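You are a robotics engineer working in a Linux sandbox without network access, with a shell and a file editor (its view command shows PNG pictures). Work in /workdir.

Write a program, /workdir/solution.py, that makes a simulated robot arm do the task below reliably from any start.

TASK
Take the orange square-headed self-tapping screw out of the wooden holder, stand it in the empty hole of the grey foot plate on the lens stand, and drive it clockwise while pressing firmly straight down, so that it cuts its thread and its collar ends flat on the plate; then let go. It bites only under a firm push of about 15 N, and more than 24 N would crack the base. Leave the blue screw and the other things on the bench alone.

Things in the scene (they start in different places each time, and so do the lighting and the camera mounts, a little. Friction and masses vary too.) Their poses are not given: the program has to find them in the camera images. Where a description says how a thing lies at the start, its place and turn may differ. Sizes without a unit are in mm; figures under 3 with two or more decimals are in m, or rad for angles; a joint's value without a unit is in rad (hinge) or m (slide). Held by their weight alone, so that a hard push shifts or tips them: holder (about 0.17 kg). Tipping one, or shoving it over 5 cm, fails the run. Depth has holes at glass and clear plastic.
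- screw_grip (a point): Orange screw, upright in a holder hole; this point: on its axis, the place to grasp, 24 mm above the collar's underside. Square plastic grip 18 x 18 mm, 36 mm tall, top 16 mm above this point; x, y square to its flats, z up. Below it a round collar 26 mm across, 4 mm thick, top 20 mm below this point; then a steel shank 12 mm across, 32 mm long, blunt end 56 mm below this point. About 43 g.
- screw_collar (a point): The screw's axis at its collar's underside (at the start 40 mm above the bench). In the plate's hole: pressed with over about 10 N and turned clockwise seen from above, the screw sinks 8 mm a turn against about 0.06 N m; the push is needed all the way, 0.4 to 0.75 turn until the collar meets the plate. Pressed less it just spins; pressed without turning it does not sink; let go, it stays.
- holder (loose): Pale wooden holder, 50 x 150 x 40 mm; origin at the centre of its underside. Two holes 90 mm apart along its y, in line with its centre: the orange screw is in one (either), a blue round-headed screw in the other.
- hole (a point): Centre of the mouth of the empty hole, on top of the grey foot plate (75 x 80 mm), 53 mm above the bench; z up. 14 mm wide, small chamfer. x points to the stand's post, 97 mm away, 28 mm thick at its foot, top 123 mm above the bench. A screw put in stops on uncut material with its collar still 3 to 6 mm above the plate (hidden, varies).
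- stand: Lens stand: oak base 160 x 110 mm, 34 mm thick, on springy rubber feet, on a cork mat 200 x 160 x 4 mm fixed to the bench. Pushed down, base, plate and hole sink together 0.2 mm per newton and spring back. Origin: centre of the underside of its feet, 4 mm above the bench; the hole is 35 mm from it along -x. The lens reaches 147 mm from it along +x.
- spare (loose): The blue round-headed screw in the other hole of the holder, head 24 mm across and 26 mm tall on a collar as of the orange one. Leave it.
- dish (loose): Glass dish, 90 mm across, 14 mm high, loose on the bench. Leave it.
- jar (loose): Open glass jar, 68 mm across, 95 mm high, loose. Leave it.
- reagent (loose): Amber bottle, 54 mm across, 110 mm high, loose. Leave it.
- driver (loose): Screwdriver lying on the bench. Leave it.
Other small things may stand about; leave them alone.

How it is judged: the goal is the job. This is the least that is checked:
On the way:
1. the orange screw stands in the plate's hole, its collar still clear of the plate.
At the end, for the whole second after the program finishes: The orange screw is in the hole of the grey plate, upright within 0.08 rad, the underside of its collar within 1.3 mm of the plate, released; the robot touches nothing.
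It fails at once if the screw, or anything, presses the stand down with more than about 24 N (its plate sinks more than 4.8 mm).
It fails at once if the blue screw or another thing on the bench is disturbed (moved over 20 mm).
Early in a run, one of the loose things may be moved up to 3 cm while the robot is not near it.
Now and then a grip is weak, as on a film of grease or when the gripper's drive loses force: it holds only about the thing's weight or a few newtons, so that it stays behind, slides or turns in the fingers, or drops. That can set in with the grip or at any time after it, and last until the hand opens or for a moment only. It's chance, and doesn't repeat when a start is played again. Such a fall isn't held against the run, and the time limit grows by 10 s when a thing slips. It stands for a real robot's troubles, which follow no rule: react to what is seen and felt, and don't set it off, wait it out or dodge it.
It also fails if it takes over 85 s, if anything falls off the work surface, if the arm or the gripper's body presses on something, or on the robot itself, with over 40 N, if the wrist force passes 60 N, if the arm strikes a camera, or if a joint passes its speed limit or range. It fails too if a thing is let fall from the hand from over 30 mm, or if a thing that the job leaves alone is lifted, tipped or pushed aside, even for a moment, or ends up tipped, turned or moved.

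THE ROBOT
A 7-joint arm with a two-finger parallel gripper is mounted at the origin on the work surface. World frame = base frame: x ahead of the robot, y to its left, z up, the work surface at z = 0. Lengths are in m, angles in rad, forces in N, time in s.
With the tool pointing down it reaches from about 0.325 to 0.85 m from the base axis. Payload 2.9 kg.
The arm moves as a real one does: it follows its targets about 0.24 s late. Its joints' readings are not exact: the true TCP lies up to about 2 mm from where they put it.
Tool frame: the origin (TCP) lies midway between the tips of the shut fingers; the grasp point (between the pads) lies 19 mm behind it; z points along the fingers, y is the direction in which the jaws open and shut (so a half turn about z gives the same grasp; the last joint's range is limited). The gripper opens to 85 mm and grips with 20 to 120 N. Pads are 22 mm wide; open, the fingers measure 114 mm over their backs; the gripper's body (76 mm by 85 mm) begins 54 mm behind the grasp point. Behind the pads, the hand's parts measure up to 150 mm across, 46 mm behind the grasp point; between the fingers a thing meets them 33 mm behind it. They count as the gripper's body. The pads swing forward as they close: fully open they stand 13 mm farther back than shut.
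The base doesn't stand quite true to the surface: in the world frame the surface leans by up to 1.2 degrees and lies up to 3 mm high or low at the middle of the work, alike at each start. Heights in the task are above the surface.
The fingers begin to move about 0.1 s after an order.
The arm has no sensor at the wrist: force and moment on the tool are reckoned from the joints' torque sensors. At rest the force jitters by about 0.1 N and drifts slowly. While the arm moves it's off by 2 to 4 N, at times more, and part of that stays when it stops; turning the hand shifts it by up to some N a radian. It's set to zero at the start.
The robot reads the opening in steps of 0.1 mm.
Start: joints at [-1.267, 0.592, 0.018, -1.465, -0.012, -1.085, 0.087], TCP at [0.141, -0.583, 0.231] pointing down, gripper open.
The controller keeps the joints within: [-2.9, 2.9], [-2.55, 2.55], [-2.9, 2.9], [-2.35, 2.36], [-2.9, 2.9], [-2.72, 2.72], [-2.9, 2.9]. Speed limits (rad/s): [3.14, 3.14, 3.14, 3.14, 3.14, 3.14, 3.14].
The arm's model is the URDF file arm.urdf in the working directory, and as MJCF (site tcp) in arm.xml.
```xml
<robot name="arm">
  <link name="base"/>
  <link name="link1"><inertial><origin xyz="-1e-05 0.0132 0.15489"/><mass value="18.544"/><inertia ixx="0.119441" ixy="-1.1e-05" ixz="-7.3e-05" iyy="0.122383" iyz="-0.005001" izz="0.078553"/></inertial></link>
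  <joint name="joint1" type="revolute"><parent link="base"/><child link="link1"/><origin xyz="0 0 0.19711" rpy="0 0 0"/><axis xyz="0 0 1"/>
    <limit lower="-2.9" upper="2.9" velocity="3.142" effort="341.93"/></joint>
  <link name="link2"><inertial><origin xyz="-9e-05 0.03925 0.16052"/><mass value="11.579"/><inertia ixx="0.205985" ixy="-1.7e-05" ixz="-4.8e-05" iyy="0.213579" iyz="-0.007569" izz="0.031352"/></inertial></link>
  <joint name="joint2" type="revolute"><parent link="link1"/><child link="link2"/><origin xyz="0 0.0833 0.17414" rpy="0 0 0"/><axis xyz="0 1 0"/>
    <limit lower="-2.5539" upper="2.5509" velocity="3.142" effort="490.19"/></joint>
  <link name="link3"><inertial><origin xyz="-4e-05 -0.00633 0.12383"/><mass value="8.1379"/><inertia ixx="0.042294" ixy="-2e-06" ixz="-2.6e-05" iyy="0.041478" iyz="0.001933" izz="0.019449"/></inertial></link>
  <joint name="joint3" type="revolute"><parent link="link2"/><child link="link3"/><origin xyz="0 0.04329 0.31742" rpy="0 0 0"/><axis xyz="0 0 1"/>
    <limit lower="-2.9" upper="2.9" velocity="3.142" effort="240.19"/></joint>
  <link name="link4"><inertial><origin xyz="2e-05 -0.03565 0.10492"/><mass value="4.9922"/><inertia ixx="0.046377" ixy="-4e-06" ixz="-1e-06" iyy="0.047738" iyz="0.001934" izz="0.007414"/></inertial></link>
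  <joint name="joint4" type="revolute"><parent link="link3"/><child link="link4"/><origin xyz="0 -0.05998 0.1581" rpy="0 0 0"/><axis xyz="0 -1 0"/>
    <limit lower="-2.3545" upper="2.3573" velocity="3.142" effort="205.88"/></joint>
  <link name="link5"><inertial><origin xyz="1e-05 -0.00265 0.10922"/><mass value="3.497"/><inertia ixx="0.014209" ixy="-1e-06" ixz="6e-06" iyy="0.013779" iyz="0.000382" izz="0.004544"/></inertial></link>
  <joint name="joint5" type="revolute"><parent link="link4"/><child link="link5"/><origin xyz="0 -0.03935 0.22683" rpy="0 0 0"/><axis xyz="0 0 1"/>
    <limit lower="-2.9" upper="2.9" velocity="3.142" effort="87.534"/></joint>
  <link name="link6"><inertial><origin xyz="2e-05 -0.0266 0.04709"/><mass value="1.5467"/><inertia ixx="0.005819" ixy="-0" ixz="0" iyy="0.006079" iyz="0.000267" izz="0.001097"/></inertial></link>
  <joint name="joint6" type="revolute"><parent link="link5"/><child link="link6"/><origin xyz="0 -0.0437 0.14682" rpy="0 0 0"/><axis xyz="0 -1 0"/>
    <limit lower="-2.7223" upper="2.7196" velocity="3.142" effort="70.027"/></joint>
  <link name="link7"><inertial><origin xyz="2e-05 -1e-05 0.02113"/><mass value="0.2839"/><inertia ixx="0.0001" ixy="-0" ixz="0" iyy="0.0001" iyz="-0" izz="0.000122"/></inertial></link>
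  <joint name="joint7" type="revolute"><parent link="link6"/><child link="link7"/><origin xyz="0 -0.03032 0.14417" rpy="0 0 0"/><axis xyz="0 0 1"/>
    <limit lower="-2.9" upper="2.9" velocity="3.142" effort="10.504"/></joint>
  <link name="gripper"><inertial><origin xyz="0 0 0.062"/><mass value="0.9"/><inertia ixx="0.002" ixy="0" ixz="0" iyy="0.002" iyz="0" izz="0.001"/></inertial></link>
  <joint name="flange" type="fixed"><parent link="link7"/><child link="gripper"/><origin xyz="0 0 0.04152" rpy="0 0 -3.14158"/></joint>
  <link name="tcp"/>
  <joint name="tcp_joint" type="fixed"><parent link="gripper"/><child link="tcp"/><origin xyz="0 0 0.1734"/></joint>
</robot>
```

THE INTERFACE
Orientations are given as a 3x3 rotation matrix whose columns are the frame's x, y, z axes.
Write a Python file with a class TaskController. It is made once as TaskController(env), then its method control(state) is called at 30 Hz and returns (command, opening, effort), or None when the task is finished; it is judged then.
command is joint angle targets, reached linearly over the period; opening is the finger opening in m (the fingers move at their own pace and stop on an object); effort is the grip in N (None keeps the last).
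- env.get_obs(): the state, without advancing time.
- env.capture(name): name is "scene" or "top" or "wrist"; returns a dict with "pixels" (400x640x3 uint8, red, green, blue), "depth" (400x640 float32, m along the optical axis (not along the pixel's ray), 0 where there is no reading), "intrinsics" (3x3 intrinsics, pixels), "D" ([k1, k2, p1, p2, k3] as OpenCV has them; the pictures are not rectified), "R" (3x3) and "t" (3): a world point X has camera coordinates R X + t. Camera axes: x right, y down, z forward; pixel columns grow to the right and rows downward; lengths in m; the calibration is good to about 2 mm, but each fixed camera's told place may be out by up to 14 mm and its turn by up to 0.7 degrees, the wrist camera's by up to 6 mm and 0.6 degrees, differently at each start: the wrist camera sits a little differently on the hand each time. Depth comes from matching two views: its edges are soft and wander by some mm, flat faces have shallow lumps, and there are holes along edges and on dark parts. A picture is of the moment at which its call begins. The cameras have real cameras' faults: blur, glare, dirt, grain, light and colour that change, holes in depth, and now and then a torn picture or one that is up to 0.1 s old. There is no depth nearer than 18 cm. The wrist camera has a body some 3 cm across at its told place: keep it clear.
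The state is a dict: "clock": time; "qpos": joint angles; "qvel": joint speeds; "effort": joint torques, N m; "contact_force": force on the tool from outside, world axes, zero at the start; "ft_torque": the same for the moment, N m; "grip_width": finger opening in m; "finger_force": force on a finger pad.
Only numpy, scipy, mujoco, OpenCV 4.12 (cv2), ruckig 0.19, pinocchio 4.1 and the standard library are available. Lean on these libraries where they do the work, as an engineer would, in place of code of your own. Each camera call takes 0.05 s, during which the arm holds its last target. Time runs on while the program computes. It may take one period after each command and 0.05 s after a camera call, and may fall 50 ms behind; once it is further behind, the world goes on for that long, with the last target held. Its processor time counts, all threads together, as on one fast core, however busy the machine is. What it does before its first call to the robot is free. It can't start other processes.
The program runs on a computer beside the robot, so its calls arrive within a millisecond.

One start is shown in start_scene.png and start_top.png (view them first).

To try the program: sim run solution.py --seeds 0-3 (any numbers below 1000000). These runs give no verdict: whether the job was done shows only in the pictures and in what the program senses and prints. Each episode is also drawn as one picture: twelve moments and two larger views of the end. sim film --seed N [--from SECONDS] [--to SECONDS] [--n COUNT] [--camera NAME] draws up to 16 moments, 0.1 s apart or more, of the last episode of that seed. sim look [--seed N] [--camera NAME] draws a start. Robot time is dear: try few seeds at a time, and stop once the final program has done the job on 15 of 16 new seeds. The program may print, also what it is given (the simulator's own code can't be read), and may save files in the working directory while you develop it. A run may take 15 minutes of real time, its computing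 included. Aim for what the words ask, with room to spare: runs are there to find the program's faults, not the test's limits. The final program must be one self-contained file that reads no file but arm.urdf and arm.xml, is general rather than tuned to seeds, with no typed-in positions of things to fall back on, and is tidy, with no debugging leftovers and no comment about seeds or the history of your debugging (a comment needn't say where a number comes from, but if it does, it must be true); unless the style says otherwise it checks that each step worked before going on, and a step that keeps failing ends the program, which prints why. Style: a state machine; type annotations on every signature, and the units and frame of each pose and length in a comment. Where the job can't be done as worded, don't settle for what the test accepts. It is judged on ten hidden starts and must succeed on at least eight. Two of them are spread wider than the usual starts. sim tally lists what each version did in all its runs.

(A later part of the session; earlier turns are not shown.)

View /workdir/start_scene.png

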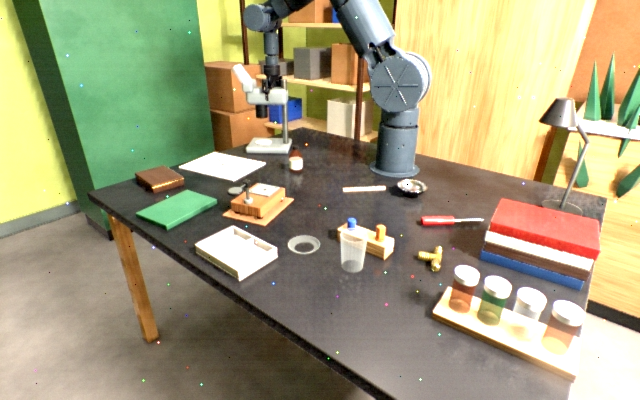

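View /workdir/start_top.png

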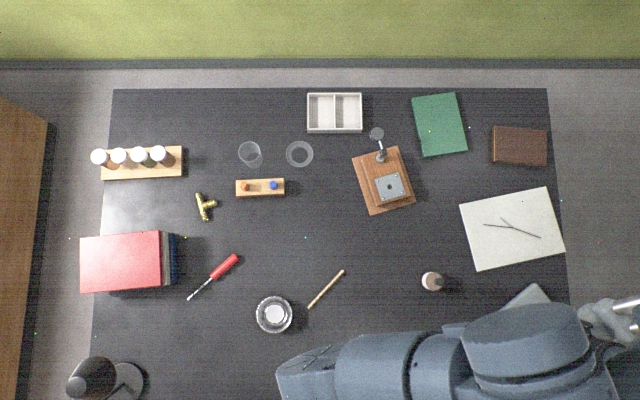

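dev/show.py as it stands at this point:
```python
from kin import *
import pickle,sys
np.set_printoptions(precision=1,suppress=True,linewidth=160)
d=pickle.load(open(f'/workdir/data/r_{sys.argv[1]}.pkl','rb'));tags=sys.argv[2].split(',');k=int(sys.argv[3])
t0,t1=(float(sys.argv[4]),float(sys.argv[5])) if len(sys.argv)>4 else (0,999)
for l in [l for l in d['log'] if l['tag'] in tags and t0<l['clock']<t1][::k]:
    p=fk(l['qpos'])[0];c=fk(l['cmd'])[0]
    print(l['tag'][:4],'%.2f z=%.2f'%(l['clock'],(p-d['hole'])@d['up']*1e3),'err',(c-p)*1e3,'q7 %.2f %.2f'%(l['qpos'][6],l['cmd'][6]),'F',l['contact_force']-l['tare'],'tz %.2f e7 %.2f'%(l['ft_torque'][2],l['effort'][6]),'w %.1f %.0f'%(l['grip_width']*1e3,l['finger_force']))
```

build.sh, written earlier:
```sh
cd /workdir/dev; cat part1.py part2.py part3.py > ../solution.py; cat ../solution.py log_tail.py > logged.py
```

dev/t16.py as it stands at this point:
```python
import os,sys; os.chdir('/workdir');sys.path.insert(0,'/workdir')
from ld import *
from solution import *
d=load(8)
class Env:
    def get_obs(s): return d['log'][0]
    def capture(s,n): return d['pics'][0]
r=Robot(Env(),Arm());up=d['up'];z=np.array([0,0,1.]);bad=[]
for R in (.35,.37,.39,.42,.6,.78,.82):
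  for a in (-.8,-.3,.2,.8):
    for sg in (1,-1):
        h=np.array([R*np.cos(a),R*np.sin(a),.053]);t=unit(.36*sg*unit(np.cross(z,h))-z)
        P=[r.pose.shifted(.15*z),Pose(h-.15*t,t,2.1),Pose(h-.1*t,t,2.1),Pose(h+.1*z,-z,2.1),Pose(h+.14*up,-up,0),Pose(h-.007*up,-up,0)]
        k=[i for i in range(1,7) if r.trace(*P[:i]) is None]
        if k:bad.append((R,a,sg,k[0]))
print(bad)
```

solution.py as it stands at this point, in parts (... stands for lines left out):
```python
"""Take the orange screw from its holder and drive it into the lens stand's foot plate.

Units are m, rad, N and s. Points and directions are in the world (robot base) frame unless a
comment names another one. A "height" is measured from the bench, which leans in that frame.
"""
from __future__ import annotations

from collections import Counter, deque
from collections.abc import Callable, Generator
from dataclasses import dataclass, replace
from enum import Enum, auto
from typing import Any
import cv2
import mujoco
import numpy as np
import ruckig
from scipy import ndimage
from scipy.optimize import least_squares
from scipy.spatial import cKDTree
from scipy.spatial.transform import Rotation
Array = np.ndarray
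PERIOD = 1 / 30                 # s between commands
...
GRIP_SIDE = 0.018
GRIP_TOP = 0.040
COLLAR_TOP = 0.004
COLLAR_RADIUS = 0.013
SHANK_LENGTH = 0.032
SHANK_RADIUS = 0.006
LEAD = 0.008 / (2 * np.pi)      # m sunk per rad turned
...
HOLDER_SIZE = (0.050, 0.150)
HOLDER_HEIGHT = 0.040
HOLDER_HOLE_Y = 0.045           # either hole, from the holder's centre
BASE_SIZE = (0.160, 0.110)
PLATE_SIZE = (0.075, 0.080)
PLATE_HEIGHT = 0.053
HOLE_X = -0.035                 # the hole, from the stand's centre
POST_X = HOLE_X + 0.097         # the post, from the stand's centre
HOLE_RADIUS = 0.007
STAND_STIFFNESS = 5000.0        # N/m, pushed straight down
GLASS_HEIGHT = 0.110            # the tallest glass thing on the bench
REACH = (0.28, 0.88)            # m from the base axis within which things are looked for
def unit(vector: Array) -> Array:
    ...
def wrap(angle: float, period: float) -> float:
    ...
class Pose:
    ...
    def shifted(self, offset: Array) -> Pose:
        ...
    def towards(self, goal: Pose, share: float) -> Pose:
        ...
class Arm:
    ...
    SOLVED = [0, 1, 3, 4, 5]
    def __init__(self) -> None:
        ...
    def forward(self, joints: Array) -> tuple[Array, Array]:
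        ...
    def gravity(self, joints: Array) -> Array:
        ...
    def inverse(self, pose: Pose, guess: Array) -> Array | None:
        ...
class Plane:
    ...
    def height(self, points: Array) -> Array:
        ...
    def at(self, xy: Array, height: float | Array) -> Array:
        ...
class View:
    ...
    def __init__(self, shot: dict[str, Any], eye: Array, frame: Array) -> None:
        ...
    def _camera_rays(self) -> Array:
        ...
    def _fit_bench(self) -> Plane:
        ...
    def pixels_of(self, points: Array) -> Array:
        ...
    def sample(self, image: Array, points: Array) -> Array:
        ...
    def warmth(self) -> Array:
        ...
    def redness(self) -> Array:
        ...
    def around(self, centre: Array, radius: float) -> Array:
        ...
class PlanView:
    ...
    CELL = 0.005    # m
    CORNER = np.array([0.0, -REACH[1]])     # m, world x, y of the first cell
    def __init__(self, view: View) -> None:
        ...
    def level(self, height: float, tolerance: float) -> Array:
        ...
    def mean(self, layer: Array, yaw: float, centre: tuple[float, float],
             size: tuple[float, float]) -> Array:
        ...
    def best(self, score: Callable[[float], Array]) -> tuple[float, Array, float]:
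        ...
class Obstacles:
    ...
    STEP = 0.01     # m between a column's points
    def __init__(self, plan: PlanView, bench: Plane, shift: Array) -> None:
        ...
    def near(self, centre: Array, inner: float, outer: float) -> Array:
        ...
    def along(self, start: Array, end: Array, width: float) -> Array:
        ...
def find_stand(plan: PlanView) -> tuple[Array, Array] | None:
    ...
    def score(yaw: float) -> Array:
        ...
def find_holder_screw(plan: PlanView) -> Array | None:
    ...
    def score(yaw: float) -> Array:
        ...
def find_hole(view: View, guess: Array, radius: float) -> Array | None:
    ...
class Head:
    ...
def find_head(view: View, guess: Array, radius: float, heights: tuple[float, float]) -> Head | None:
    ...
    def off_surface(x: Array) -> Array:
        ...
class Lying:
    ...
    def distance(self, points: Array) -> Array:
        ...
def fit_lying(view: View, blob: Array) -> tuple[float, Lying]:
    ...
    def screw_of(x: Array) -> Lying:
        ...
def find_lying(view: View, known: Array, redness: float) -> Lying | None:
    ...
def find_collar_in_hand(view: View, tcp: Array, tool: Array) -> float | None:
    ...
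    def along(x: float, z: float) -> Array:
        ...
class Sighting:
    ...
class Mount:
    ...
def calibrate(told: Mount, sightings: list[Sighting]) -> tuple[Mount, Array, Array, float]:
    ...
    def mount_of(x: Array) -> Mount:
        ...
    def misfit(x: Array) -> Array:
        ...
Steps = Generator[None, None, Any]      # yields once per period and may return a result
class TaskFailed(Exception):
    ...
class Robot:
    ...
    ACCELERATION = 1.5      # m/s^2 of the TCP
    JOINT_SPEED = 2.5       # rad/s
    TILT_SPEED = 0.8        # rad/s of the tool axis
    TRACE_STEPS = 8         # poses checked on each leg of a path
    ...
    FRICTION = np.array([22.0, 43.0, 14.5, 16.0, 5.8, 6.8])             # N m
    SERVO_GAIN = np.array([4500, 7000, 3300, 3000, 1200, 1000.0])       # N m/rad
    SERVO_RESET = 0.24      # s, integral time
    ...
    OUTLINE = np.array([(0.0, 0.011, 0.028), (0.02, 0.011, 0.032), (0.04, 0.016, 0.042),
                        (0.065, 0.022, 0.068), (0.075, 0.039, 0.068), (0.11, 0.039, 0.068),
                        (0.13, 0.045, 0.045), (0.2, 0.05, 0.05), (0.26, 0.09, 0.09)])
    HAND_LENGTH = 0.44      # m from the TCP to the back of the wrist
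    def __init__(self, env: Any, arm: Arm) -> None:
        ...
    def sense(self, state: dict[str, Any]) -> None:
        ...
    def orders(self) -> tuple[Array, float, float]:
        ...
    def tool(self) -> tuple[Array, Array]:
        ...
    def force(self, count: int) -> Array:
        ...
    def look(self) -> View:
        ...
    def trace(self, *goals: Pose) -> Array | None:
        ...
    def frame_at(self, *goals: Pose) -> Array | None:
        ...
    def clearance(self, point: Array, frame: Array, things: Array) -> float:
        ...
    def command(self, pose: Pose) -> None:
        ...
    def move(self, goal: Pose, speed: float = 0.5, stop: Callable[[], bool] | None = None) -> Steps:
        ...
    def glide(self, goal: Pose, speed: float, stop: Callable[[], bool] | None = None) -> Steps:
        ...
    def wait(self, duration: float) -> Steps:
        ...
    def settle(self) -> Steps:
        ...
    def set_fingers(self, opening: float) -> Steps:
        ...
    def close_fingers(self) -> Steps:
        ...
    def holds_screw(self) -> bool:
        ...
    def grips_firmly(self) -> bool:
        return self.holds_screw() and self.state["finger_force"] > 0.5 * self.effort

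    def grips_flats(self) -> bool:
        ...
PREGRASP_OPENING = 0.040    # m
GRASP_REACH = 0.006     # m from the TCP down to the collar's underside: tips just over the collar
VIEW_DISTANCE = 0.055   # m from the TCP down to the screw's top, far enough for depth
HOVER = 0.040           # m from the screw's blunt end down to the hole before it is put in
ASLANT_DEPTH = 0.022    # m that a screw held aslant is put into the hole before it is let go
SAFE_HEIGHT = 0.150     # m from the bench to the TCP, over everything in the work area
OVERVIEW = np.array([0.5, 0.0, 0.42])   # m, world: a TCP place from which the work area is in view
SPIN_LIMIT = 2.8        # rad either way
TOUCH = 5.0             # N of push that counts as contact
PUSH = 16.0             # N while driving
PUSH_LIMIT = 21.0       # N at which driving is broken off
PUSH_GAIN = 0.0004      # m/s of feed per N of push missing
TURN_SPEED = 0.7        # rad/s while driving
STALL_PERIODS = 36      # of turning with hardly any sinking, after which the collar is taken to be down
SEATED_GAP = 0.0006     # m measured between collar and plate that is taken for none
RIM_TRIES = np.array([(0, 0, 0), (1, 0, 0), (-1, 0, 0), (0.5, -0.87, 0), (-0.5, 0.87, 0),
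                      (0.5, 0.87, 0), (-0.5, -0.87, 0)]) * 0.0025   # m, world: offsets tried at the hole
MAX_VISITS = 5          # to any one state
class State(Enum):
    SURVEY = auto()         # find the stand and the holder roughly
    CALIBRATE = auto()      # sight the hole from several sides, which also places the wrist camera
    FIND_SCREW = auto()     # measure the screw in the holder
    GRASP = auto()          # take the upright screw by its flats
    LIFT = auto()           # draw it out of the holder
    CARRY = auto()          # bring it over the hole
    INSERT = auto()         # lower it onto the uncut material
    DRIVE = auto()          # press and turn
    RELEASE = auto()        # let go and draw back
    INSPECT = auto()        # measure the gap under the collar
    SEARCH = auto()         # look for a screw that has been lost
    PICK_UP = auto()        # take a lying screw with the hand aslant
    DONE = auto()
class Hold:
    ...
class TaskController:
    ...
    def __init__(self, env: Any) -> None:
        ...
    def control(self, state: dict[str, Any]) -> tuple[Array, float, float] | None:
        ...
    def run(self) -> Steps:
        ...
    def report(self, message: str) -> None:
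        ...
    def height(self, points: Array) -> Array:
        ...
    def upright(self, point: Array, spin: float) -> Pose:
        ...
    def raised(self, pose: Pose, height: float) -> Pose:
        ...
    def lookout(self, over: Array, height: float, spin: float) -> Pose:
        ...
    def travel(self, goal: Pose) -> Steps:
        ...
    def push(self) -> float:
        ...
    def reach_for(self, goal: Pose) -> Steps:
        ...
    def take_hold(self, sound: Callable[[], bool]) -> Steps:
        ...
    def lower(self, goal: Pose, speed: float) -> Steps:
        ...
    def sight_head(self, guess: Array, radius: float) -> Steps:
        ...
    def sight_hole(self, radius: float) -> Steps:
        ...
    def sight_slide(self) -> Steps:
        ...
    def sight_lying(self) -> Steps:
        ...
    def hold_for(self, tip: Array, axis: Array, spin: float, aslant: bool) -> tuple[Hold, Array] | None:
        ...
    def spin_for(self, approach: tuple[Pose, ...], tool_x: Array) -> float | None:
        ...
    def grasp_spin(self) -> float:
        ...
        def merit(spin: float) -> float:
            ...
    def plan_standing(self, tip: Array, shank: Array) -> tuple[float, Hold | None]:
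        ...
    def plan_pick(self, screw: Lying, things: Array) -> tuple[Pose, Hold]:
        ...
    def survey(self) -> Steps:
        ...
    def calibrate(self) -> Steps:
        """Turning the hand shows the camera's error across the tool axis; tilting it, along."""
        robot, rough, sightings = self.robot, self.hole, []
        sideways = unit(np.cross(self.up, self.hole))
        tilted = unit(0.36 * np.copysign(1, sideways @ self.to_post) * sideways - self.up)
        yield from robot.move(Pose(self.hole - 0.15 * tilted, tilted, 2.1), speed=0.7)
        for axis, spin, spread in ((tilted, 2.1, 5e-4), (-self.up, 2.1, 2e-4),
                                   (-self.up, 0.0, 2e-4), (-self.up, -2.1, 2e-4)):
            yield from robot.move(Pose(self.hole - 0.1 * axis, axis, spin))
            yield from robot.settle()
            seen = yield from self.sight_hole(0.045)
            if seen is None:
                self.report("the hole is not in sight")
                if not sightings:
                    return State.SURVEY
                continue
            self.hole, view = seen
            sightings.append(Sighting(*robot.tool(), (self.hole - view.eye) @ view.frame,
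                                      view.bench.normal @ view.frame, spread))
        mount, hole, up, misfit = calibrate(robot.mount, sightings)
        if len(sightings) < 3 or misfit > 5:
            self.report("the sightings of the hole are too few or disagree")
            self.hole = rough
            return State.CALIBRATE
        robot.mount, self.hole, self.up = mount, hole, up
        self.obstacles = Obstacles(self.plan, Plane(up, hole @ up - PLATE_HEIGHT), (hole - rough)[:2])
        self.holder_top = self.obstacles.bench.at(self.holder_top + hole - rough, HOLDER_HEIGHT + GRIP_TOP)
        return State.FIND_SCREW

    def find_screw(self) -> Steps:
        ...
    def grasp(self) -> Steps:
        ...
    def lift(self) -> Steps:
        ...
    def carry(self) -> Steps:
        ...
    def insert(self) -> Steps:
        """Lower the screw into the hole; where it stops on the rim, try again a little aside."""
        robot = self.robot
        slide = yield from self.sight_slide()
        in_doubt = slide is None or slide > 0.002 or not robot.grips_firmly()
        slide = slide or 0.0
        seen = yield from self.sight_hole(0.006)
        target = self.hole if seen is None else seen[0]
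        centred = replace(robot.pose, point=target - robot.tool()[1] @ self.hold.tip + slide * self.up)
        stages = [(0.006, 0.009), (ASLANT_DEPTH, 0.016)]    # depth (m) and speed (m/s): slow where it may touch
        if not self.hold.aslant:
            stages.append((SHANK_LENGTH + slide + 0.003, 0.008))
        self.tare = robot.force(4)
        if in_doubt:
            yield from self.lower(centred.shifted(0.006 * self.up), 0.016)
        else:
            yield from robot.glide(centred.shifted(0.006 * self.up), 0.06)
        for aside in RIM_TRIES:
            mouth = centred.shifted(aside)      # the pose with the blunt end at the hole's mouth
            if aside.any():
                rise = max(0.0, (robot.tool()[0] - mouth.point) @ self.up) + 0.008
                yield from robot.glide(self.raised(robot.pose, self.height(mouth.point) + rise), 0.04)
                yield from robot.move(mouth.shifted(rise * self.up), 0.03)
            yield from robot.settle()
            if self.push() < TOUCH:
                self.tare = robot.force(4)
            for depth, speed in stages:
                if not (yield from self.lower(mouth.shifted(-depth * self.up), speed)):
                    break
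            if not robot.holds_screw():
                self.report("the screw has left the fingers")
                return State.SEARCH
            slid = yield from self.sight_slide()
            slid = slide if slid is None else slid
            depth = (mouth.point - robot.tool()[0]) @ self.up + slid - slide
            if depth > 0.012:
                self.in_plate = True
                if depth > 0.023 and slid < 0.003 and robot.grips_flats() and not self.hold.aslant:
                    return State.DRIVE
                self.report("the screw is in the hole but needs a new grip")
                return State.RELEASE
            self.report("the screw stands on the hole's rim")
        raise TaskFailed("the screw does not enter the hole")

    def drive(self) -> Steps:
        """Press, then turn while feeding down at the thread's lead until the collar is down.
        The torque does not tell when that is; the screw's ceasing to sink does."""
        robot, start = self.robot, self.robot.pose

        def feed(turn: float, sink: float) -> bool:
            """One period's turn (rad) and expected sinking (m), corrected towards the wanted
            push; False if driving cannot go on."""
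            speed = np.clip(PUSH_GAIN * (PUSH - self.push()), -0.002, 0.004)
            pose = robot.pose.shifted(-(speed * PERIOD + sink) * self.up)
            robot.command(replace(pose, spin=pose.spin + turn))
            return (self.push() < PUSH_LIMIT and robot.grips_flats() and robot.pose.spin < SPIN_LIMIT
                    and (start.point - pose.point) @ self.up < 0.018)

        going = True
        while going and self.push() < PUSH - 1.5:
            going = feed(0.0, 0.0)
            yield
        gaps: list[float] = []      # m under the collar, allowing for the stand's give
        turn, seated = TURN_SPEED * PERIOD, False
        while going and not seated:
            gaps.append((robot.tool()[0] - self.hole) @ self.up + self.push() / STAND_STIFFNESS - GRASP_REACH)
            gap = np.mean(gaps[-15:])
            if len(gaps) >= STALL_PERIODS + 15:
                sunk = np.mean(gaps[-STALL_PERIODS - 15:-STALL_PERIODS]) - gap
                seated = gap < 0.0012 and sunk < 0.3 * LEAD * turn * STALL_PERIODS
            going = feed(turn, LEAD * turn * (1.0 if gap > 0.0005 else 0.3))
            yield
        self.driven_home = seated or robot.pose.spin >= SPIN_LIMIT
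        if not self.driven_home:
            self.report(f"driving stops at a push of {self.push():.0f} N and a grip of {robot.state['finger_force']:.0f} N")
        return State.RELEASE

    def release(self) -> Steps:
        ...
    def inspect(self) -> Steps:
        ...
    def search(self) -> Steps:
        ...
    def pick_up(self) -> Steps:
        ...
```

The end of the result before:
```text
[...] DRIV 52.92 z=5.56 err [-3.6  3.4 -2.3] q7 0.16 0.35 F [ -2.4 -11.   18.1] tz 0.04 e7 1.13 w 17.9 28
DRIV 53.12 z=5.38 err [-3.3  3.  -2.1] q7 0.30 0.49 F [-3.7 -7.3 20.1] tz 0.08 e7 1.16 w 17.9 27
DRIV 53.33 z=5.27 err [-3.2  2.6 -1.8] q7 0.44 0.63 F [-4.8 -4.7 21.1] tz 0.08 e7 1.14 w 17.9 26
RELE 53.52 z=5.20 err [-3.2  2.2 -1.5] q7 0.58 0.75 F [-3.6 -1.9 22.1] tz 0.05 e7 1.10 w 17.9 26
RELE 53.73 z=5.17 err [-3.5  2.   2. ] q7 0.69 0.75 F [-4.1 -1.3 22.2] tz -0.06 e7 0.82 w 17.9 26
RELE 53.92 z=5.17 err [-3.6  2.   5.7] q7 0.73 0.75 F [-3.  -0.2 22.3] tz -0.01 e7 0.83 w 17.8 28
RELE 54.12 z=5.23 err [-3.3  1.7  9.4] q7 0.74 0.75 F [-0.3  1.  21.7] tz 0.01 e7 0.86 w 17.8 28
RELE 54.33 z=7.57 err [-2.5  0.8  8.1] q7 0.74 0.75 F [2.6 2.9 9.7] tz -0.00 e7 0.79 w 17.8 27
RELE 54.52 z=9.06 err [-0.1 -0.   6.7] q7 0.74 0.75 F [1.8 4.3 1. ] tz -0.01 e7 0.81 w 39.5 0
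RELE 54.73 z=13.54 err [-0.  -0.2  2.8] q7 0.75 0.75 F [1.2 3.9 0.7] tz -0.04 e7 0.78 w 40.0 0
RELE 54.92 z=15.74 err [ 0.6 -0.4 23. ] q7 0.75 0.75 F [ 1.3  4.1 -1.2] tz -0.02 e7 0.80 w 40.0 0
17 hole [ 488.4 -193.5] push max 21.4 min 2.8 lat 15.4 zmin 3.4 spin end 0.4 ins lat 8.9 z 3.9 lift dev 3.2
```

```bash
cd /workdir/dev; python3 show.py 17 GRASP,LIFT,CARRY 10 22 27.6 | awk '{print $1,$2,$(NF-1),$NF}' | tr '\n' ';'; python3 - <<'E'
s=open('part3.py').read()
def rep(a,b):
    global s
    assert s.count(a)==1,(a,s.count(a))
    s=s.replace(a,b)
rep("PUSH_LIMIT = 21.0       # N at which driving is broken off","PUSH_LIMIT = 20.5       # N at which driving is broken off\nWOBBLE_LIMIT = 0.0025   # m that the screw may force the hand aside before driving is broken off")
rep('''                if depth > 0.023 and slid < 0.003 and robot.grips_flats() and not self.hold.aslant:
''','''                if depth > 0.023 and slid < 0.003 and robot.grips_flats() and not (in_doubt or aside.any()):
''')
rep('''            return (self.push() < PUSH_LIMIT and robot.grips_flats() and robot.pose.spin < SPIN_LIMIT
                    and (start.point - pose.point) @ self.up < 0.018)
''','''            return (self.push() < PUSH_LIMIT and wobble() < WOBBLE_LIMIT and robot.grips_flats()
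                    and robot.pose.spin < SPIN_LIMIT and (start.point - pose.point) @ self.up < 0.018)
''')
rep('''        def feed(turn''','''        def wobble() -> float:
            """How far (m) the hand has been forced off its axis."""
            return float(np.linalg.norm((robot.tool()[0] - robot.pose.point)[:2]))

        def feed(turn''')
rep('''            self.report(f"driving stops at a push of {self.push():.0f} N and a grip of {robot.state['finger_force']:.0f} N")
''','''            self.report(f"driving is broken off: push {self.push():.0f} N, wobble {wobble() * 1000:.1f} mm, "
                        f"grip {robot.state['finger_force']:.0f} N")
''')
rep('''        tilted = unit(0.36 * np.copysign(1, sideways @ self.to_post) * sideways - self.up)
        yield from robot.move(Pose(self.hole - 0.15 * tilted, tilted, 2.1), speed=0.7)
''','''        sideways *= np.copysign(1, sideways @ self.to_post)     # so that the hand leans away from the post
        yield from robot.move(self.lookout(self.hole, 0.19, 2.1), speed=0.7)
        tilts = [unit(lean * sideways - self.up) for lean in (0.36, -0.36, 0.2)]
        tilted = next((axis for axis in tilts if robot.trace(Pose(self.hole - 0.1 * axis, axis, 2.1)) is not None),
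                      -self.up)
''')
open('part3.py','w').write(s)
s=open('part2.py').read()
rep("> 0.5 * self.effort","> 0.8 * self.effort")
open('part2.py','w').write(s)
s=open('t16.py').read()
s=s.replace("Pose(h-.15*t,t,2.1)","Pose(h*[np.clip(R,.38,.78)/R,np.clip(R,.38,.78)/R,0]+.19*z,-z,2.1)")
open('t16.py','w').write(s)
E
sh build.sh; python3 t16.py; awk 'length>120{print FILENAME": "FNR": "length}' ../solution.py; python3 -m pyflakes ../solution.py; wc -l ../solution.py; sed -n '/^class TaskController/,$p' ../solution.py
```

```text
GRAS 22.02 31.6 0;GRAS 22.36 17.4 55;LIFT 22.69 17.4 55;LIFT 23.02 17.4 54;LIFT 23.36 17.3 53;LIFT 23.69 17.3 49;LIFT 24.12 17.7 28;CARR 24.46 17.7 28;CARR 24.79 17.7 28;CARR 25.12 17.7 28;CARR 25.46 17.7 28;CARR 25.79 17.7 28;CARR 26.12 17.7 28;CARR 26.46 17.7 28;CARR 26.79 17.7 28;CARR 27.12 17.7 28;CARR 27.46 17.7 28;[(0.35, -0.8, 1, 6), (0.35, -0.8, -1, 6), (0.35, -0.3, 1, 6), (0.35, -0.3, -1, 6), (0.35, 0.2, 1, 6), (0.35, 0.2, -1, 6), (0.35, 0.8, 1, 2), (0.35, 0.8, -1, 2), (0.37, 0.8, 1, 2), (0.37, 0.8, -1, 2), (0.39, 0.8, 1, 2), (0.39, 0.8, -1, 2), (0.42, 0.8, 1, 2), (0.42, 0.8, -1, 2)]
1239 ../solution.py
class TaskController:
    """Each state is a method that takes some periods and returns the next state."""

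    def __init__(self, env: Any) -> None:
        self.env = env
        self.robot = Robot(env, Arm())
        self.up = np.array([0.0, 0.0, 1.0])     # the bench's normal, world
        self.plan: PlanView | None = None
        self.obstacles: Obstacles
        self.hole: Array        # m, world: centre of the hole's mouth
        self.to_post: Array     # unit vector, world: from the hole to the post
        self.holder_top: Array  # m, world: where the screw's top is when it is in the holder
        self.head: Head | None = None   # the upright screw, as last seen
        self.lying: Lying       # the fallen screw, as last seen
        self.hold: Hold
        self.in_plate = False   # whether the screw stands in the plate's hole
        self.gap = np.inf       # m under the collar at the last inspection
        self.driven_home = False    # whether the last drive ran to its end
        self.tare = np.zeros(3)     # N, world: the force reading out of contact
        self.steps = self.run()

    def control(self, state: dict[str, Any]) -> tuple[Array, float, float] | None:
        self.robot.sense(state)
        try:
            next(self.steps)
        except StopIteration:
            return None
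        return self.robot.orders()

    def run(self) -> Steps:
        state, visits = State.SURVEY, Counter()
        try:
            while state is not State.DONE:
                visits[state] += 1
                if visits[state] > MAX_VISITS:
                    raise TaskFailed(f"no success after {MAX_VISITS} tries")
                self.report(state.name)
                state = yield from getattr(self, state.name.lower())()
            self.report("the screw is seated and released")
        except TaskFailed as failure:
            self.report(f"giving up in {state.name}: {failure}")

    def report(self, message: str) -> None:
        print(f"{self.robot.state['clock']:5.1f} s  {message}")

    # -------------------------------------------------------------------------- moving

    def height(self, points: Array) -> Array:
        """Height (m) of world points (m) over the bench."""
        return (points - self.hole) @ self.up + PLATE_HEIGHT

    def upright(self, point: Array, spin: float) -> Pose:
        """The hand square to the bench with its TCP at point (m, world) and this spin (rad)."""
        return Pose(point, -self.up, spin)

    def raised(self, pose: Pose, height: float) -> Pose:
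        """The pose lifted, if need be, until its TCP is at this height (m)."""
        return pose.shifted(max(0.0, height - self.height(pose.point)) * self.up)

    def lookout(self, over: Array, height: float, spin: float) -> Pose:
        """The upright hand at a height (m) and spin (rad), as nearly over a world point (m) as
        it comfortably reaches."""
        radius = np.linalg.norm(over[:2])
        point = over * np.clip(radius, 0.38, 0.78) / radius
        return self.upright(point + (height - self.height(point)) * self.up, spin)

    def travel(self, goal: Pose) -> Steps:
        """Take the empty hand to the goal, over everything on the bench, and let it settle."""
        robot = self.robot
        if np.linalg.norm((goal.point - robot.pose.point)[:2]) > 0.04:
            for pose in (robot.pose, goal):
                if self.height(pose.point) < SAFE_HEIGHT - 0.005:
                    yield from robot.move(self.raised(pose, SAFE_HEIGHT))
        yield from robot.move(goal)
        yield from robot.settle()

    def push(self) -> float:
        """How hard (N) the tool presses down."""
        return float((self.robot.force(3) - self.tare) @ self.up)

    def reach_for(self, goal: Pose) -> Steps:
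        """Bring the open fingers straight down round the screw. False if they meet something."""
        robot = self.robot
        self.tare = robot.force(4)
        for pose, speed, way in ((goal.shifted(0.04 * self.up), 0.15, robot.glide), (goal, 0.05, robot.move)):
            if not (yield from way(pose, speed, stop=lambda: self.push() > 2 * TOUCH)):
                self.report("the fingers met something on the way down")
                robot.command(replace(robot.pose, point=robot.tool()[0] + 0.01 * self.up))
                return False
        yield from robot.settle()
        self.tare = robot.force(4)
        return True

    def take_hold(self, sound: Callable[[], bool]) -> Steps:
        """Close the fingers, anew if the grip is not sound. False, with open fingers, if it never is."""
        for _ in range(3):
            yield from self.robot.close_fingers()
            yield from self.robot.wait(0.1)
            if sound():
                return True
            self.report("the grip is not firm")
            yield from self.robot.set_fingers(PREGRASP_OPENING)
        return False

    def lower(self, goal: Pose, speed: float) -> Steps:
        """Take the held screw down to the goal at speed (m/s). False, halted, if it meets
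        resistance or shifts the fingers."""
        robot, width = self.robot, self.robot.state["grip_width"]
        if (yield from robot.move(goal, speed, stop=lambda: self.push() > TOUCH
                                  or abs(robot.state["grip_width"] - width) > 0.003)):
            return True
        lead = (robot.tool()[0] - robot.pose.point) @ self.up
        robot.command(robot.pose.shifted(max(0.0, lead - 0.0015) * self.up))
        return False

    # -------------------------------------------------------------------------- looking

    def sight_head(self, guess: Array, radius: float) -> Steps:
        """The upright screw near the guess for its top (m, world), as the median of three
        pictures; None if it is not within radius (m)."""
        level, heads = float(self.height(guess)), []
        for _ in range(6):
            head = find_head(self.robot.look(), guess, radius, (level - 0.007, level + 0.007))
            yield
            heads += [head] if head else []
            if len(heads) == 3:
                return replace(head, centre=np.median([one.centre for one in heads], axis=0),
                               yaw=head.yaw + np.median([wrap(one.yaw - head.yaw, np.pi / 2) for one in heads]),
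                               height=float(np.median([one.height for one in heads])))
        return None

    def sight_hole(self, radius: float) -> Steps:
        """The hole (m, world) within radius (m) of where it is expected, from two pictures that
        agree, and the last of them; None if it is not seen."""
        earlier = None
        for _ in range(5):
            view = self.robot.look()
            hole = find_hole(view, self.hole, radius)
            yield
            if hole is not None and earlier is not None and np.linalg.norm(hole - earlier) < 0.0004:
                return (hole + earlier) / 2, view
            earlier = hole
        return None

    def sight_slide(self) -> Steps:
        """How far (m) the screw has surely slid down in the fingers; None if it cannot be told."""
        if self.hold.aslant:
            return None
        readings = []
        for _ in range(2):
            readings.append(find_collar_in_hand(self.robot.look(), *self.robot.tool()))
            yield
        return None if None in readings else max(0.0, min(readings) - GRASP_REACH - 0.003)

    def sight_lying(self) -> Steps:
        """The fallen screw once two pictures agree that it has come to rest; None if not seen."""
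        earlier = None
        for attempt in range(12):
            screw = find_lying(self.robot.look(), self.obstacles.points, self.head.redness)
            yield
            if screw is None and earlier is None and attempt > 0:
                return None
            if screw and earlier and np.linalg.norm(screw.collar - earlier.collar) < 0.0015:
                return screw
            earlier = screw
        return None

    # -------------------------------------------------------------------------- planning

    def hold_for(self, tip: Array, axis: Array, spin: float, aslant: bool) -> tuple[Hold, Array] | None:
        """The hold for a screw whose blunt end is at tip (m, tool frame) and is upright with this
        tool axis (world) and spin (rad), and the tool's orientation (world) at the hole."""
        high = self.upright(self.hole + 0.14 * self.up, spin)
        frame = self.robot.frame_at(high, replace(high, axis=axis), Pose(self.hole + 0.02 * self.up, axis, spin))
        if frame is None:
            return None
        hover = Pose(self.hole + HOVER * self.up - frame @ tip, axis, spin)
        route = (high, replace(hover, point=hover.point + 0.05 * self.up), hover) if aslant else (hover,)
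        return Hold(tip, route, aslant), frame

    def spin_for(self, approach: tuple[Pose, ...], tool_x: Array) -> float | None:
        """The spin (rad) that points tool x along a world direction at the end of an approach."""
        frame = self.robot.frame_at(*approach)
        if frame is None:
            return None
        return wrap(approach[-1].spin + np.arctan2(tool_x @ frame[:, 1], tool_x @ frame[:, 0]), 2 * np.pi)

    def grasp_spin(self) -> float:
        """The spin (rad) that puts the pads on two flats: in the plate the one that leaves the
        most to turn, elsewhere the one that keeps the hand clearest of other things."""
        point = self.head.centre - (GRIP_TOP - GRASP_REACH) * self.up
        flat = np.array([np.cos(self.head.yaw), np.sin(self.head.yaw), 0.0])
        spin = self.spin_for((self.upright(point, 0.0),), flat)
        if spin is None:
            raise TaskFailed("the screw is out of reach")
        spins = wrap(spin, np.pi / 2) + np.arange(-2, 3) * np.pi / 2
        spins = spins[np.abs(spins) < SPIN_LIMIT - 0.05]
        if self.in_plate:
            return float(spins[0])
        things = self.obstacles.near(point, 0.035, 0.25)
        things = things[self.height(things) > HOLDER_HEIGHT + 0.01]

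        def merit(spin: float) -> float:
            frame = self.robot.frame_at(self.upright(point, spin))
            return min(self.robot.clearance(point, frame, things), 0.03) - 0.001 * abs(spin + 0.8)

        return float(max(spins, key=merit))

    def plan_standing(self, tip: Array, shank: Array) -> tuple[float, Hold | None]:
        """The roomiest way to stand up a screw held aslant, and its clearance (m). Its blunt end
        (m) and the direction of its shank are given in the tool frame."""
        things = self.obstacles.near(self.hole, 0.045, 0.5)
        high = self.upright(self.hole + 0.14 * self.up, 0.0)
        best: tuple[float, Hold | None] = (0.004, None)
        for heading in np.arange(24) * np.pi / 12:
            across = unit(np.cross(self.up, [np.cos(heading), np.sin(heading), 0]))
            frame = Rotation.align_vectors([-self.up, across], [shank, [0, 1, 0]])[0].as_matrix()
            room = min(self.robot.clearance(self.hole - ASLANT_DEPTH * self.up - frame @ tip, frame, things), 0.02)
            if room <= best[0]:
                continue
            low = Pose(self.hole + 0.02 * self.up, frame[:, 2], 0.0)
            spin = self.spin_for((high, replace(high, axis=low.axis), low), frame[:, 0])
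            if spin is not None and abs(spin) < SPIN_LIMIT:
                planned = self.hold_for(tip, low.axis, spin, aslant=True)
                if planned is not None and self.robot.trace(*planned[0].route) is not None:
                    best = (room, planned[0])
        return best

    def plan_pick(self, screw: Lying, things: Array) -> tuple[Pose, Hold]:
        """A grasp of the lying screw, clear of the world points `things` (m), from which it can
        be stood up. The hand leans over the grip's end so that it need lean less at the hole."""
        shank = -screw.frame[:, 2]
        across = unit(np.cross(self.up, shank))
        forward = np.cross(across, self.up)
        grip = screw.collar - 0.024 * shank
        options = []
        for lean in (0.7, 0.55, 0.4, 0.25, 0.0):
            axis = np.sin(lean) * forward - np.cos(lean) * self.up
            spare = self.height(grip) - screw.support - 0.011 * np.sin(lean) - 0.005
            point = grip + min(0.010, spare / np.cos(lean)) * axis
            for side in (1, -1):
                frame = np.column_stack([np.cross(side * across, axis), side * across, axis])
                goal = Pose(point, axis, 0.0)
                spin = self.spin_for((self.raised(goal, SAFE_HEIGHT), goal), frame[:, 0])
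                room = min(self.robot.clearance(point + rise * self.up, frame, things) for rise in np.arange(6) * 0.025)
                if spin is None or abs(spin) > SPIN_LIMIT or room < 0.002:
                    continue
                tip = (screw.collar + SHANK_LENGTH * shank - point) @ frame
                room_at_hole, hold = self.plan_standing(tip, shank @ frame)
                if hold is not None:
                    options.append((min(room, room_at_hole), replace(goal, spin=spin), hold))
                    if options[-1][0] > 0.012:
                        return options[-1][1:]
        if not options:
            raise TaskFailed("the fallen screw lies where the hand cannot take it")
        return max(options, key=lambda option: option[0])[1:]

    # -------------------------------------------------------------------------- states

    def survey(self) -> Steps:
        """By the top camera; when that has not served, by the wrist camera from high up."""
        robot = self.robot
        if self.plan is None:
            shot = self.env.capture("top")
            view = View(shot, -shot["R"].T @ shot["t"], shot["R"].T)
            yield from robot.move(robot.pose.shifted(0.15 * self.up))
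        else:
            yield from robot.move(self.upright(OVERVIEW, 0.0), speed=0.7)
            yield from robot.settle()
            view = robot.look()
        self.plan = PlanView(view)
        stand, screw = find_stand(self.plan), find_holder_screw(self.plan)
        if stand is None or screw is None:
            self.report(f"the {'stand' if stand is None else 'holder'} is not in sight")
            return State.SURVEY
        (self.hole, self.to_post), self.holder_top = stand, screw
        return State.CALIBRATE

    def calibrate(self) -> Steps:
        """Turning the hand shows the camera's error across the tool axis; tilting it, along."""
        robot, rough, sightings = self.robot, self.hole, []
        sideways = unit(np.cross(self.up, self.hole))
        sideways *= np.copysign(1, sideways @ self.to_post)     # so that the hand leans away from the post
        yield from robot.move(self.lookout(self.hole, 0.19, 2.1), speed=0.7)
        tilts = [unit(lean * sideways - self.up) for lean in (0.36, -0.36, 0.2)]
        tilted = next((axis for axis in tilts if robot.trace(Pose(self.hole - 0.1 * axis, axis, 2.1)) is not None),
                      -self.up)
        for axis, spin, spread in ((tilted, 2.1, 5e-4), (-self.up, 2.1, 2e-4),
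                                   (-self.up, 0.0, 2e-4), (-self.up, -2.1, 2e-4)):
            yield from robot.move(Pose(self.hole - 0.1 * axis, axis, spin))
            yield from robot.settle()
            seen = yield from self.sight_hole(0.045)
            if seen is None:
                self.report("the hole is not in sight")
                if not sightings:
                    return State.SURVEY
                continue
            self.hole, view = seen
            sightings.append(Sighting(*robot.tool(), (self.hole - view.eye) @ view.frame,
                                      view.bench.normal @ view.frame, spread))
        mount, hole, up, misfit = calibrate(robot.mount, sightings)
        if len(sightings) < 3 or misfit > 5:
            self.report("the sightings of the hole are too few or disagree")
            self.hole = rough
            return State.CALIBRATE
        robot.mount, self.hole, self.up = mount, hole, up
        self.obstacles = Obstacles(self.plan, Plane(up, hole @ up - PLATE_HEIGHT), (hole - rough)[:2])
        self.holder_top = self.obstacles.bench.at(self.holder_top + hole - rough, HOLDER_HEIGHT + GRIP_TOP)
        return State.FIND_SCREW

    def find_screw(self) -> Steps:
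        robot = self.robot
        robot.opening, self.in_plate = PREGRASP_OPENING, False
        yield from self.travel(self.lookout(self.holder_top, SAFE_HEIGHT, float(np.clip(robot.pose.spin, -1.6, 0))))
        head = yield from self.sight_head(self.holder_top, 0.125)
        if head is None:
            self.report("the screw is not in the holder")
            return State.SEARCH
        self.head, self.holder_top = head, head.centre
        return State.GRASP

    def grasp(self) -> Steps:
        robot, first, spin = self.robot, self.head, self.grasp_spin()
        yield from self.travel(self.upright(first.centre + VIEW_DISTANCE * self.up, spin))
        head = (yield from self.sight_head(first.centre, 0.04)) or first
        if np.linalg.norm(head.centre - first.centre) > 0.003:
            self.report("the screw is not where it was")
            return State.INSPECT if self.in_plate else State.FIND_SCREW
        centre = (head.centre + first.centre) / 2
        if self.in_plate:   # the screw may lean a little, and must be turned about the hole's axis
            centre = self.hole + ((centre - self.hole) @ self.up) * self.up
        spin = float(np.clip(spin - wrap(head.yaw - first.yaw, np.pi / 2) / 2, -SPIN_LIMIT, SPIN_LIMIT))
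        if not (yield from self.reach_for(self.upright(centre - (GRIP_TOP - GRASP_REACH) * self.up, spin))):
            return State.RELEASE
        point, frame = robot.tool()
        tip = np.array([(centre - point) @ frame[:, 0], 0.0, GRASP_REACH + SHANK_LENGTH])
        planned = self.hold_for(tip, -self.up, -SPIN_LIMIT, aslant=False)
        if planned is None:
            raise TaskFailed("the hole is out of reach")
        self.hold = planned[0]
        if not (yield from self.take_hold(robot.grips_flats)):
            return State.RELEASE
        return State.DRIVE if self.in_plate else State.LIFT

    def lift(self) -> Steps:
        """The grip is checked while the holder still guides the shank, so a slip does no harm."""
        robot, start = self.robot, self.robot.pose
        yield from robot.glide(start.shifted(0.02 * self.up), 0.04)
        yield from robot.wait(0.4)
        slide = (yield from self.sight_slide()) or 0.0
        if slide < 0.003 and robot.grips_flats():
            if (yield from robot.move(start.shifted(0.04 * self.up), 0.06, stop=lambda: not robot.grips_flats())):
                return State.CARRY
        self.report("the grip does not hold")
        yield from robot.settle()
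        if robot.holds_screw():
            self.tare = robot.force(4)
            yield from self.lower(start.shifted((slide + 0.003) * self.up), 0.02)
        return State.RELEASE

    def carry(self) -> Steps:
        robot, route = self.robot, self.hold.route
        below = self.height(self.obstacles.along(robot.pose.point, self.hole, 0.045)).max(initial=PLATE_HEIGHT)
        height = 0.19 if self.hold.aslant else min(below, GLASS_HEIGHT) + 0.03 + self.hold.tip[2]
        for pose in (self.raised(robot.pose, height), self.raised(route[0], height), *route):
            if not (yield from robot.move(pose, 0.35, stop=lambda: not robot.holds_screw())):
                self.report("the screw has left the fingers")
                return State.SEARCH
        yield from robot.settle()
        return State.INSERT

    def insert(self) -> Steps:
        """Lower the screw into the hole; where it stops on the rim, try again a little aside."""
        robot = self.robot
        slide = yield from self.sight_slide()
        in_doubt = slide is None or slide > 0.002 or not robot.grips_firmly()
        slide = slide or 0.0
        seen = yield from self.sight_hole(0.006)
        target = self.hole if seen is None else seen[0]
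        centred = replace(robot.pose, point=target - robot.tool()[1] @ self.hold.tip + slide * self.up)
        stages = [(0.006, 0.009), (ASLANT_DEPTH, 0.016)]    # depth (m) and speed (m/s): slow where it may touch
        if not self.hold.aslant:
            stages.append((SHANK_LENGTH + slide + 0.003, 0.008))
        self.tare = robot.force(4)
        if in_doubt:
            yield from self.lower(centred.shifted(0.006 * self.up), 0.016)
        else:
            yield from robot.glide(centred.shifted(0.006 * self.up), 0.06)
        for aside in RIM_TRIES:
            mouth = centred.shifted(aside)      # the pose with the blunt end at the hole's mouth
            if aside.any():
                rise = max(0.0, (robot.tool()[0] - mouth.point) @ self.up) + 0.008
                yield from robot.glide(self.raised(robot.pose, self.height(mouth.point) + rise), 0.04)
                yield from robot.move(mouth.shifted(rise * self.up), 0.03)
            yield from robot.settle()
            if self.push() < TOUCH:
                self.tare = robot.force(4)
            for depth, speed in stages:
                if not (yield from self.lower(mouth.shifted(-depth * self.up), speed)):
                    break
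            if not robot.holds_screw():
                self.report("the screw has left the fingers")
                return State.SEARCH
            slid = yield from self.sight_slide()
            slid = slide if slid is None else slid
            depth = (mouth.point - robot.tool()[0]) @ self.up + slid - slide
            if depth > 0.012:
                self.in_plate = True
                if depth > 0.023 and slid < 0.003 and robot.grips_flats() and not (in_doubt or aside.any()):
                    return State.DRIVE
                self.report("the screw is in the hole but needs a new grip")
                return State.RELEASE
            self.report("the screw stands on the hole's rim")
        raise TaskFailed("the screw does not enter the hole")

    def drive(self) -> Steps:
        """Press, then turn while feeding down at the thread's lead until the collar is down.
        The torque does not tell when that is; the screw's ceasing to sink does."""
        robot, start = self.robot, self.robot.pose

        def wobble() -> float:
            """How far (m) the hand has been forced off its axis."""
            return float(np.linalg.norm((robot.tool()[0] - robot.pose.point)[:2]))

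        def feed(turn: float, sink: float) -> bool:
            """One period's turn (rad) and expected sinking (m), corrected towards the wanted
            push; False if driving cannot go on."""
            speed = np.clip(PUSH_GAIN * (PUSH - self.push()), -0.002, 0.004)
            pose = robot.pose.shifted(-(speed * PERIOD + sink) * self.up)
            robot.command(replace(pose, spin=pose.spin + turn))
            return (self.push() < PUSH_LIMIT and wobble() < WOBBLE_LIMIT and robot.grips_flats()
                    and robot.pose.spin < SPIN_LIMIT and (start.point - pose.point) @ self.up < 0.018)

        going = True
        while going and self.push() < PUSH - 1.5:
            going = feed(0.0, 0.0)
            yield
        gaps: list[float] = []      # m under the collar, allowing for the stand's give
        turn, seated = TURN_SPEED * PERIOD, False
        while going and not seated:
            gaps.append((robot.tool()[0] - self.hole) @ self.up + self.push() / STAND_STIFFNESS - GRASP_REACH)
            gap = np.mean(gaps[-15:])
            if len(gaps) >= STALL_PERIODS + 15:
                sunk = np.mean(gaps[-STALL_PERIODS - 15:-STALL_PERIODS]) - gap
                seated = gap < 0.0012 and sunk < 0.3 * LEAD * turn * STALL_PERIODS
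            going = feed(turn, LEAD * turn * (1.0 if gap > 0.0005 else 0.3))
            yield
        self.driven_home = seated or robot.pose.spin >= SPIN_LIMIT
        if not self.driven_home:
            self.report(f"driving is broken off: push {self.push():.0f} N, wobble {wobble() * 1000:.1f} mm, "
                        f"grip {robot.state['finger_force']:.0f} N")
        return State.RELEASE

    def release(self) -> Steps:
        robot = self.robot
        if self.push() > 2 * TOUCH:
            yield from robot.move(robot.pose.shifted(0.012 * self.up), 0.02, stop=lambda: self.push() < 2 * TOUCH)
        yield from robot.set_fingers(PREGRASP_OPENING)
        yield from robot.glide(robot.pose.shifted((GRIP_TOP + VIEW_DISTANCE - GRASP_REACH) * self.up), 0.15)
        return State.INSPECT if self.in_plate else State.FIND_SCREW

    def inspect(self) -> Steps:
        robot = self.robot
        top = self.hole + (GRIP_TOP + 0.002) * self.up
        yield from self.travel(self.upright(top + VIEW_DISTANCE * self.up, robot.pose.spin))
        head = yield from self.sight_head(top, 0.025)
        if head is None or np.linalg.norm((head.centre - top)[:2]) > 0.006:
            self.report("the screw is not in the plate's hole")
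            return State.SEARCH
        view = robot.look()
        plate = view.heights[view.around(self.hole, 0.034) & ~view.around(self.hole, 0.018)]
        plate = plate[np.abs(plate - PLATE_HEIGHT) < 0.004]
        if len(plate) < 100:
            self.report("the plate is not in sight")
            return State.INSPECT
        gap = head.height - GRIP_TOP - float(np.median(plate))
        self.report(f"the collar is {gap * 1000:.1f} mm over the plate")
        sinks_no_further = self.driven_home and gap < 0.001 and self.gap - gap < 0.0003
        self.head, self.in_plate, self.gap = head, True, gap
        return State.DONE if gap < SEATED_GAP or sinks_no_further else State.GRASP

    def search(self) -> Steps:
        """Look from higher up: where the hand is, then over the stand and over the holder."""
        robot = self.robot
        robot.opening, self.in_plate = PREGRASP_OPENING, False
        hole_top = self.hole + (GRIP_TOP + 0.002) * self.up
        for place, spin in ((robot.tool()[0], -1.6), (self.hole, 0.0), (self.holder_top, 1.6)):
            yield from robot.move(self.raised(robot.pose, SAFE_HEIGHT))
            yield from self.travel(self.lookout(place, 0.24, spin))
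            view = robot.look()
            for top, radius, state in ((hole_top, 0.02, State.INSPECT), (self.holder_top, 0.2, State.FIND_SCREW)):
                head = find_head(view, top, radius, (self.height(top) - 0.007, self.height(top) + 0.007))
                if head is not None:
                    if state is State.FIND_SCREW:
                        self.holder_top = head.centre
                    return state
            screw = (yield from self.sight_lying()) if self.head else None
            if screw is not None:
                self.lying = screw
                return State.PICK_UP
        self.report("the screw is nowhere in sight")
        return State.SEARCH

    def pick_up(self) -> Steps:
        robot = self.robot
        yield from self.travel(self.lookout(self.lying.collar, SAFE_HEIGHT, robot.pose.spin))
        screw = yield from self.sight_lying()
        if screw is None:
            self.report("the screw is not where it was")
            return State.SEARCH
        view = robot.look()
        fresh = view.points[view.around(screw.collar, 0.2) & (view.heights > screw.support + 0.008)]
        known = self.obstacles.near(screw.collar, 0.05, 0.5)
        goal, self.hold = self.plan_pick(screw, np.vstack([known, fresh[screw.distance(fresh) > 0.008]]))
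        above = self.raised(goal, SAFE_HEIGHT)
        yield from robot.move(above)
        yield from robot.settle()
        if (yield from self.reach_for(goal)) and (yield from self.take_hold(robot.grips_firmly)):
            yield from robot.glide(goal.shifted(0.02 * self.up), 0.05)
            return State.CARRY
        yield from robot.glide(above, 0.15)
        return State.PICK_UP
```

```bash
cd /workdir/dev; python3 - <<'E'
s=open('part3.py').read()
def rep(a,b):
    global s
    assert s.count(a)==1,(a,s.count(a))
    s=s.replace(a,b)
rep("for lean in (0.7, 0.55, 0.4, 0.25, 0.0):","for lean in (0.7, 0.55, 0.4, 0.25, 0.0):    # rad from upright")
rep("        grip = screw.collar - 0.024 * shank\n","        grip = screw.collar - 0.024 * shank     # m, world: the place to grasp\n")
rep("            spare = self.height(grip)","            # m that the TCP may go below that place while the pads' corners clear the support\n            spare = self.height(grip)")
rep("        for axis, spin, spread in ((tilted","        # Tool axis (world), spin (rad) and the expected error (m) of each sighting.\n        for axis, spin, spread in ((tilted")
rep("        below = self.height(self.obstacles.along","        # m over the bench: the tallest thing under the way, and the TCP while it passes over that\n        below = self.height(self.obstacles.along")
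rep("        hole_top = self.hole + (GRIP_TOP + 0.002) * self.up\n","        hole_top = self.hole + (GRIP_TOP + 0.002) * self.up     # m, world: the screw's top if in the plate\n")
rep("        top = self.hole + (GRIP_TOP + 0.002) * self.up\n","        top = self.hole + (GRIP_TOP + 0.002) * self.up      # m, world: where the screw's top should be\n")
rep("        centre = (head.centre + first.centre) / 2\n","        centre = (head.centre + first.centre) / 2   # m, world\n")
rep("0.0, GRASP_REACH + SHANK_LENGTH])\n","0.0, GRASP_REACH + SHANK_LENGTH])   # m, tool frame\n")
rep("            depth = (mouth.point - robot.tool()[0]) @ self.up + slid - slide\n","            depth = (mouth.point - robot.tool()[0]) @ self.up + slid - slide    # m, of the blunt end in the hole\n")
rep("        fresh = view.points[","        # m, world: what is in the way, as seen now and as surveyed\n        fresh = view.points[")
rep("        high = self.upright(self.hole + 0.14 * self.up, spin)\n","        high = self.upright(self.hole + 0.14 * self.up, spin)   # m, world: room to tilt the hand\n")
open('part3.py','w').write(s)
s=open('part1.py').read()
rep('''comment names another one. A "height" is measured from the bench, which leans in that frame.
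''','''comment names another one. A "height" is measured from the bench, which leans in that frame.
Bare numbers are in the units of the quantity they are added to or compared with.
''')
open('part1.py','w').write(s)
E
sh build.sh; cd ..; awk 'length>120{print FNR": "length}' solution.py; sim run solution.py --seeds 100-107 | grep -vE " s  [A-Z_]+$|printed|drawn"
```

```text
seed 100: ran (42.19 s, 0.69 s of it while the program computed)
  peaks (forces smoothed over 0.04 s; joint_speed as a share of its limit): {'wrist_N': 16.91, 'joint_speed': 0.78}
     40.8 s  the collar is 0.3 mm over the plate
     40.8 s  the screw is seated and released
seed 101: ran (41.32 s, 0.68 s of it while the program computed)
  peaks (forces smoothed over 0.04 s; joint_speed as a share of its limit): {'wrist_N': 17.17, 'joint_speed': 0.78}
     40.0 s  the collar is 0.3 mm over the plate
     40.0 s  the screw is seated and released
seed 102: ran (43.08 s, 0.68 s of it while the program computed)
  peaks (forces smoothed over 0.04 s; joint_speed as a share of its limit): {'wrist_N': 16.73, 'joint_speed': 0.78}
     41.7 s  the collar is 0.3 mm over the plate
     41.7 s  the screw is seated and released
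seed 103: ran (61.73 s, 0.68 s of it while the program computed)
  peaks (forces smoothed over 0.04 s; joint_speed as a share of its limit): {'wrist_N': 17.71, 'joint_speed': 0.78}
     27.6 s  the screw stands on the hole's rim
     31.1 s  the screw stands on the hole's rim
     34.2 s  the screw stands on the hole's rim
     40.5 s  the screw is in the hole but needs a new grip
     43.3 s  the collar is 4.5 mm over the plate
     60.4 s  the collar is 0.5 mm over the plate
     60.4 s  the screw is seated and released
seed 104: ran (41.58 s, 0.65 s of it while the program computed)
  peaks (forces smoothed over 0.04 s; joint_speed as a share of its limit): {'wrist_N': 18.12, 'joint_speed': 0.78}
     40.2 s  the collar is 0.3 mm over the plate
     40.2 s  the screw is seated and released
seed 105: ran (42.21 s, 0.64 s of it while the program computed)
  peaks (forces smoothed over 0.04 s; joint_speed as a share of its limit): {'wrist_N': 17.29, 'joint_speed': 0.78}
     40.9 s  the collar is 0.4 mm over the plate
     40.9 s  the screw is seated and released
seed 106: ran (43.09 s, 0.66 s of it while the program computed)
  peaks (forces smoothed over 0.04 s; joint_speed as a share of its limit): {'wrist_N': 15.59, 'joint_speed': 0.78}
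     41.7 s  the collar is 0.5 mm over the plate
     41.7 s  the screw is seated and released
seed 107: ran (42.4 s, 0.63 s of it while the program computed)
  peaks (forces smoothed over 0.04 s; joint_speed as a share of its limit): {'wrist_N': 16.51, 'joint_speed': 0.78}
     41.0 s  the collar is 0.3 mm over the plate
     41.0 s  the screw is seated and released
8 run
```

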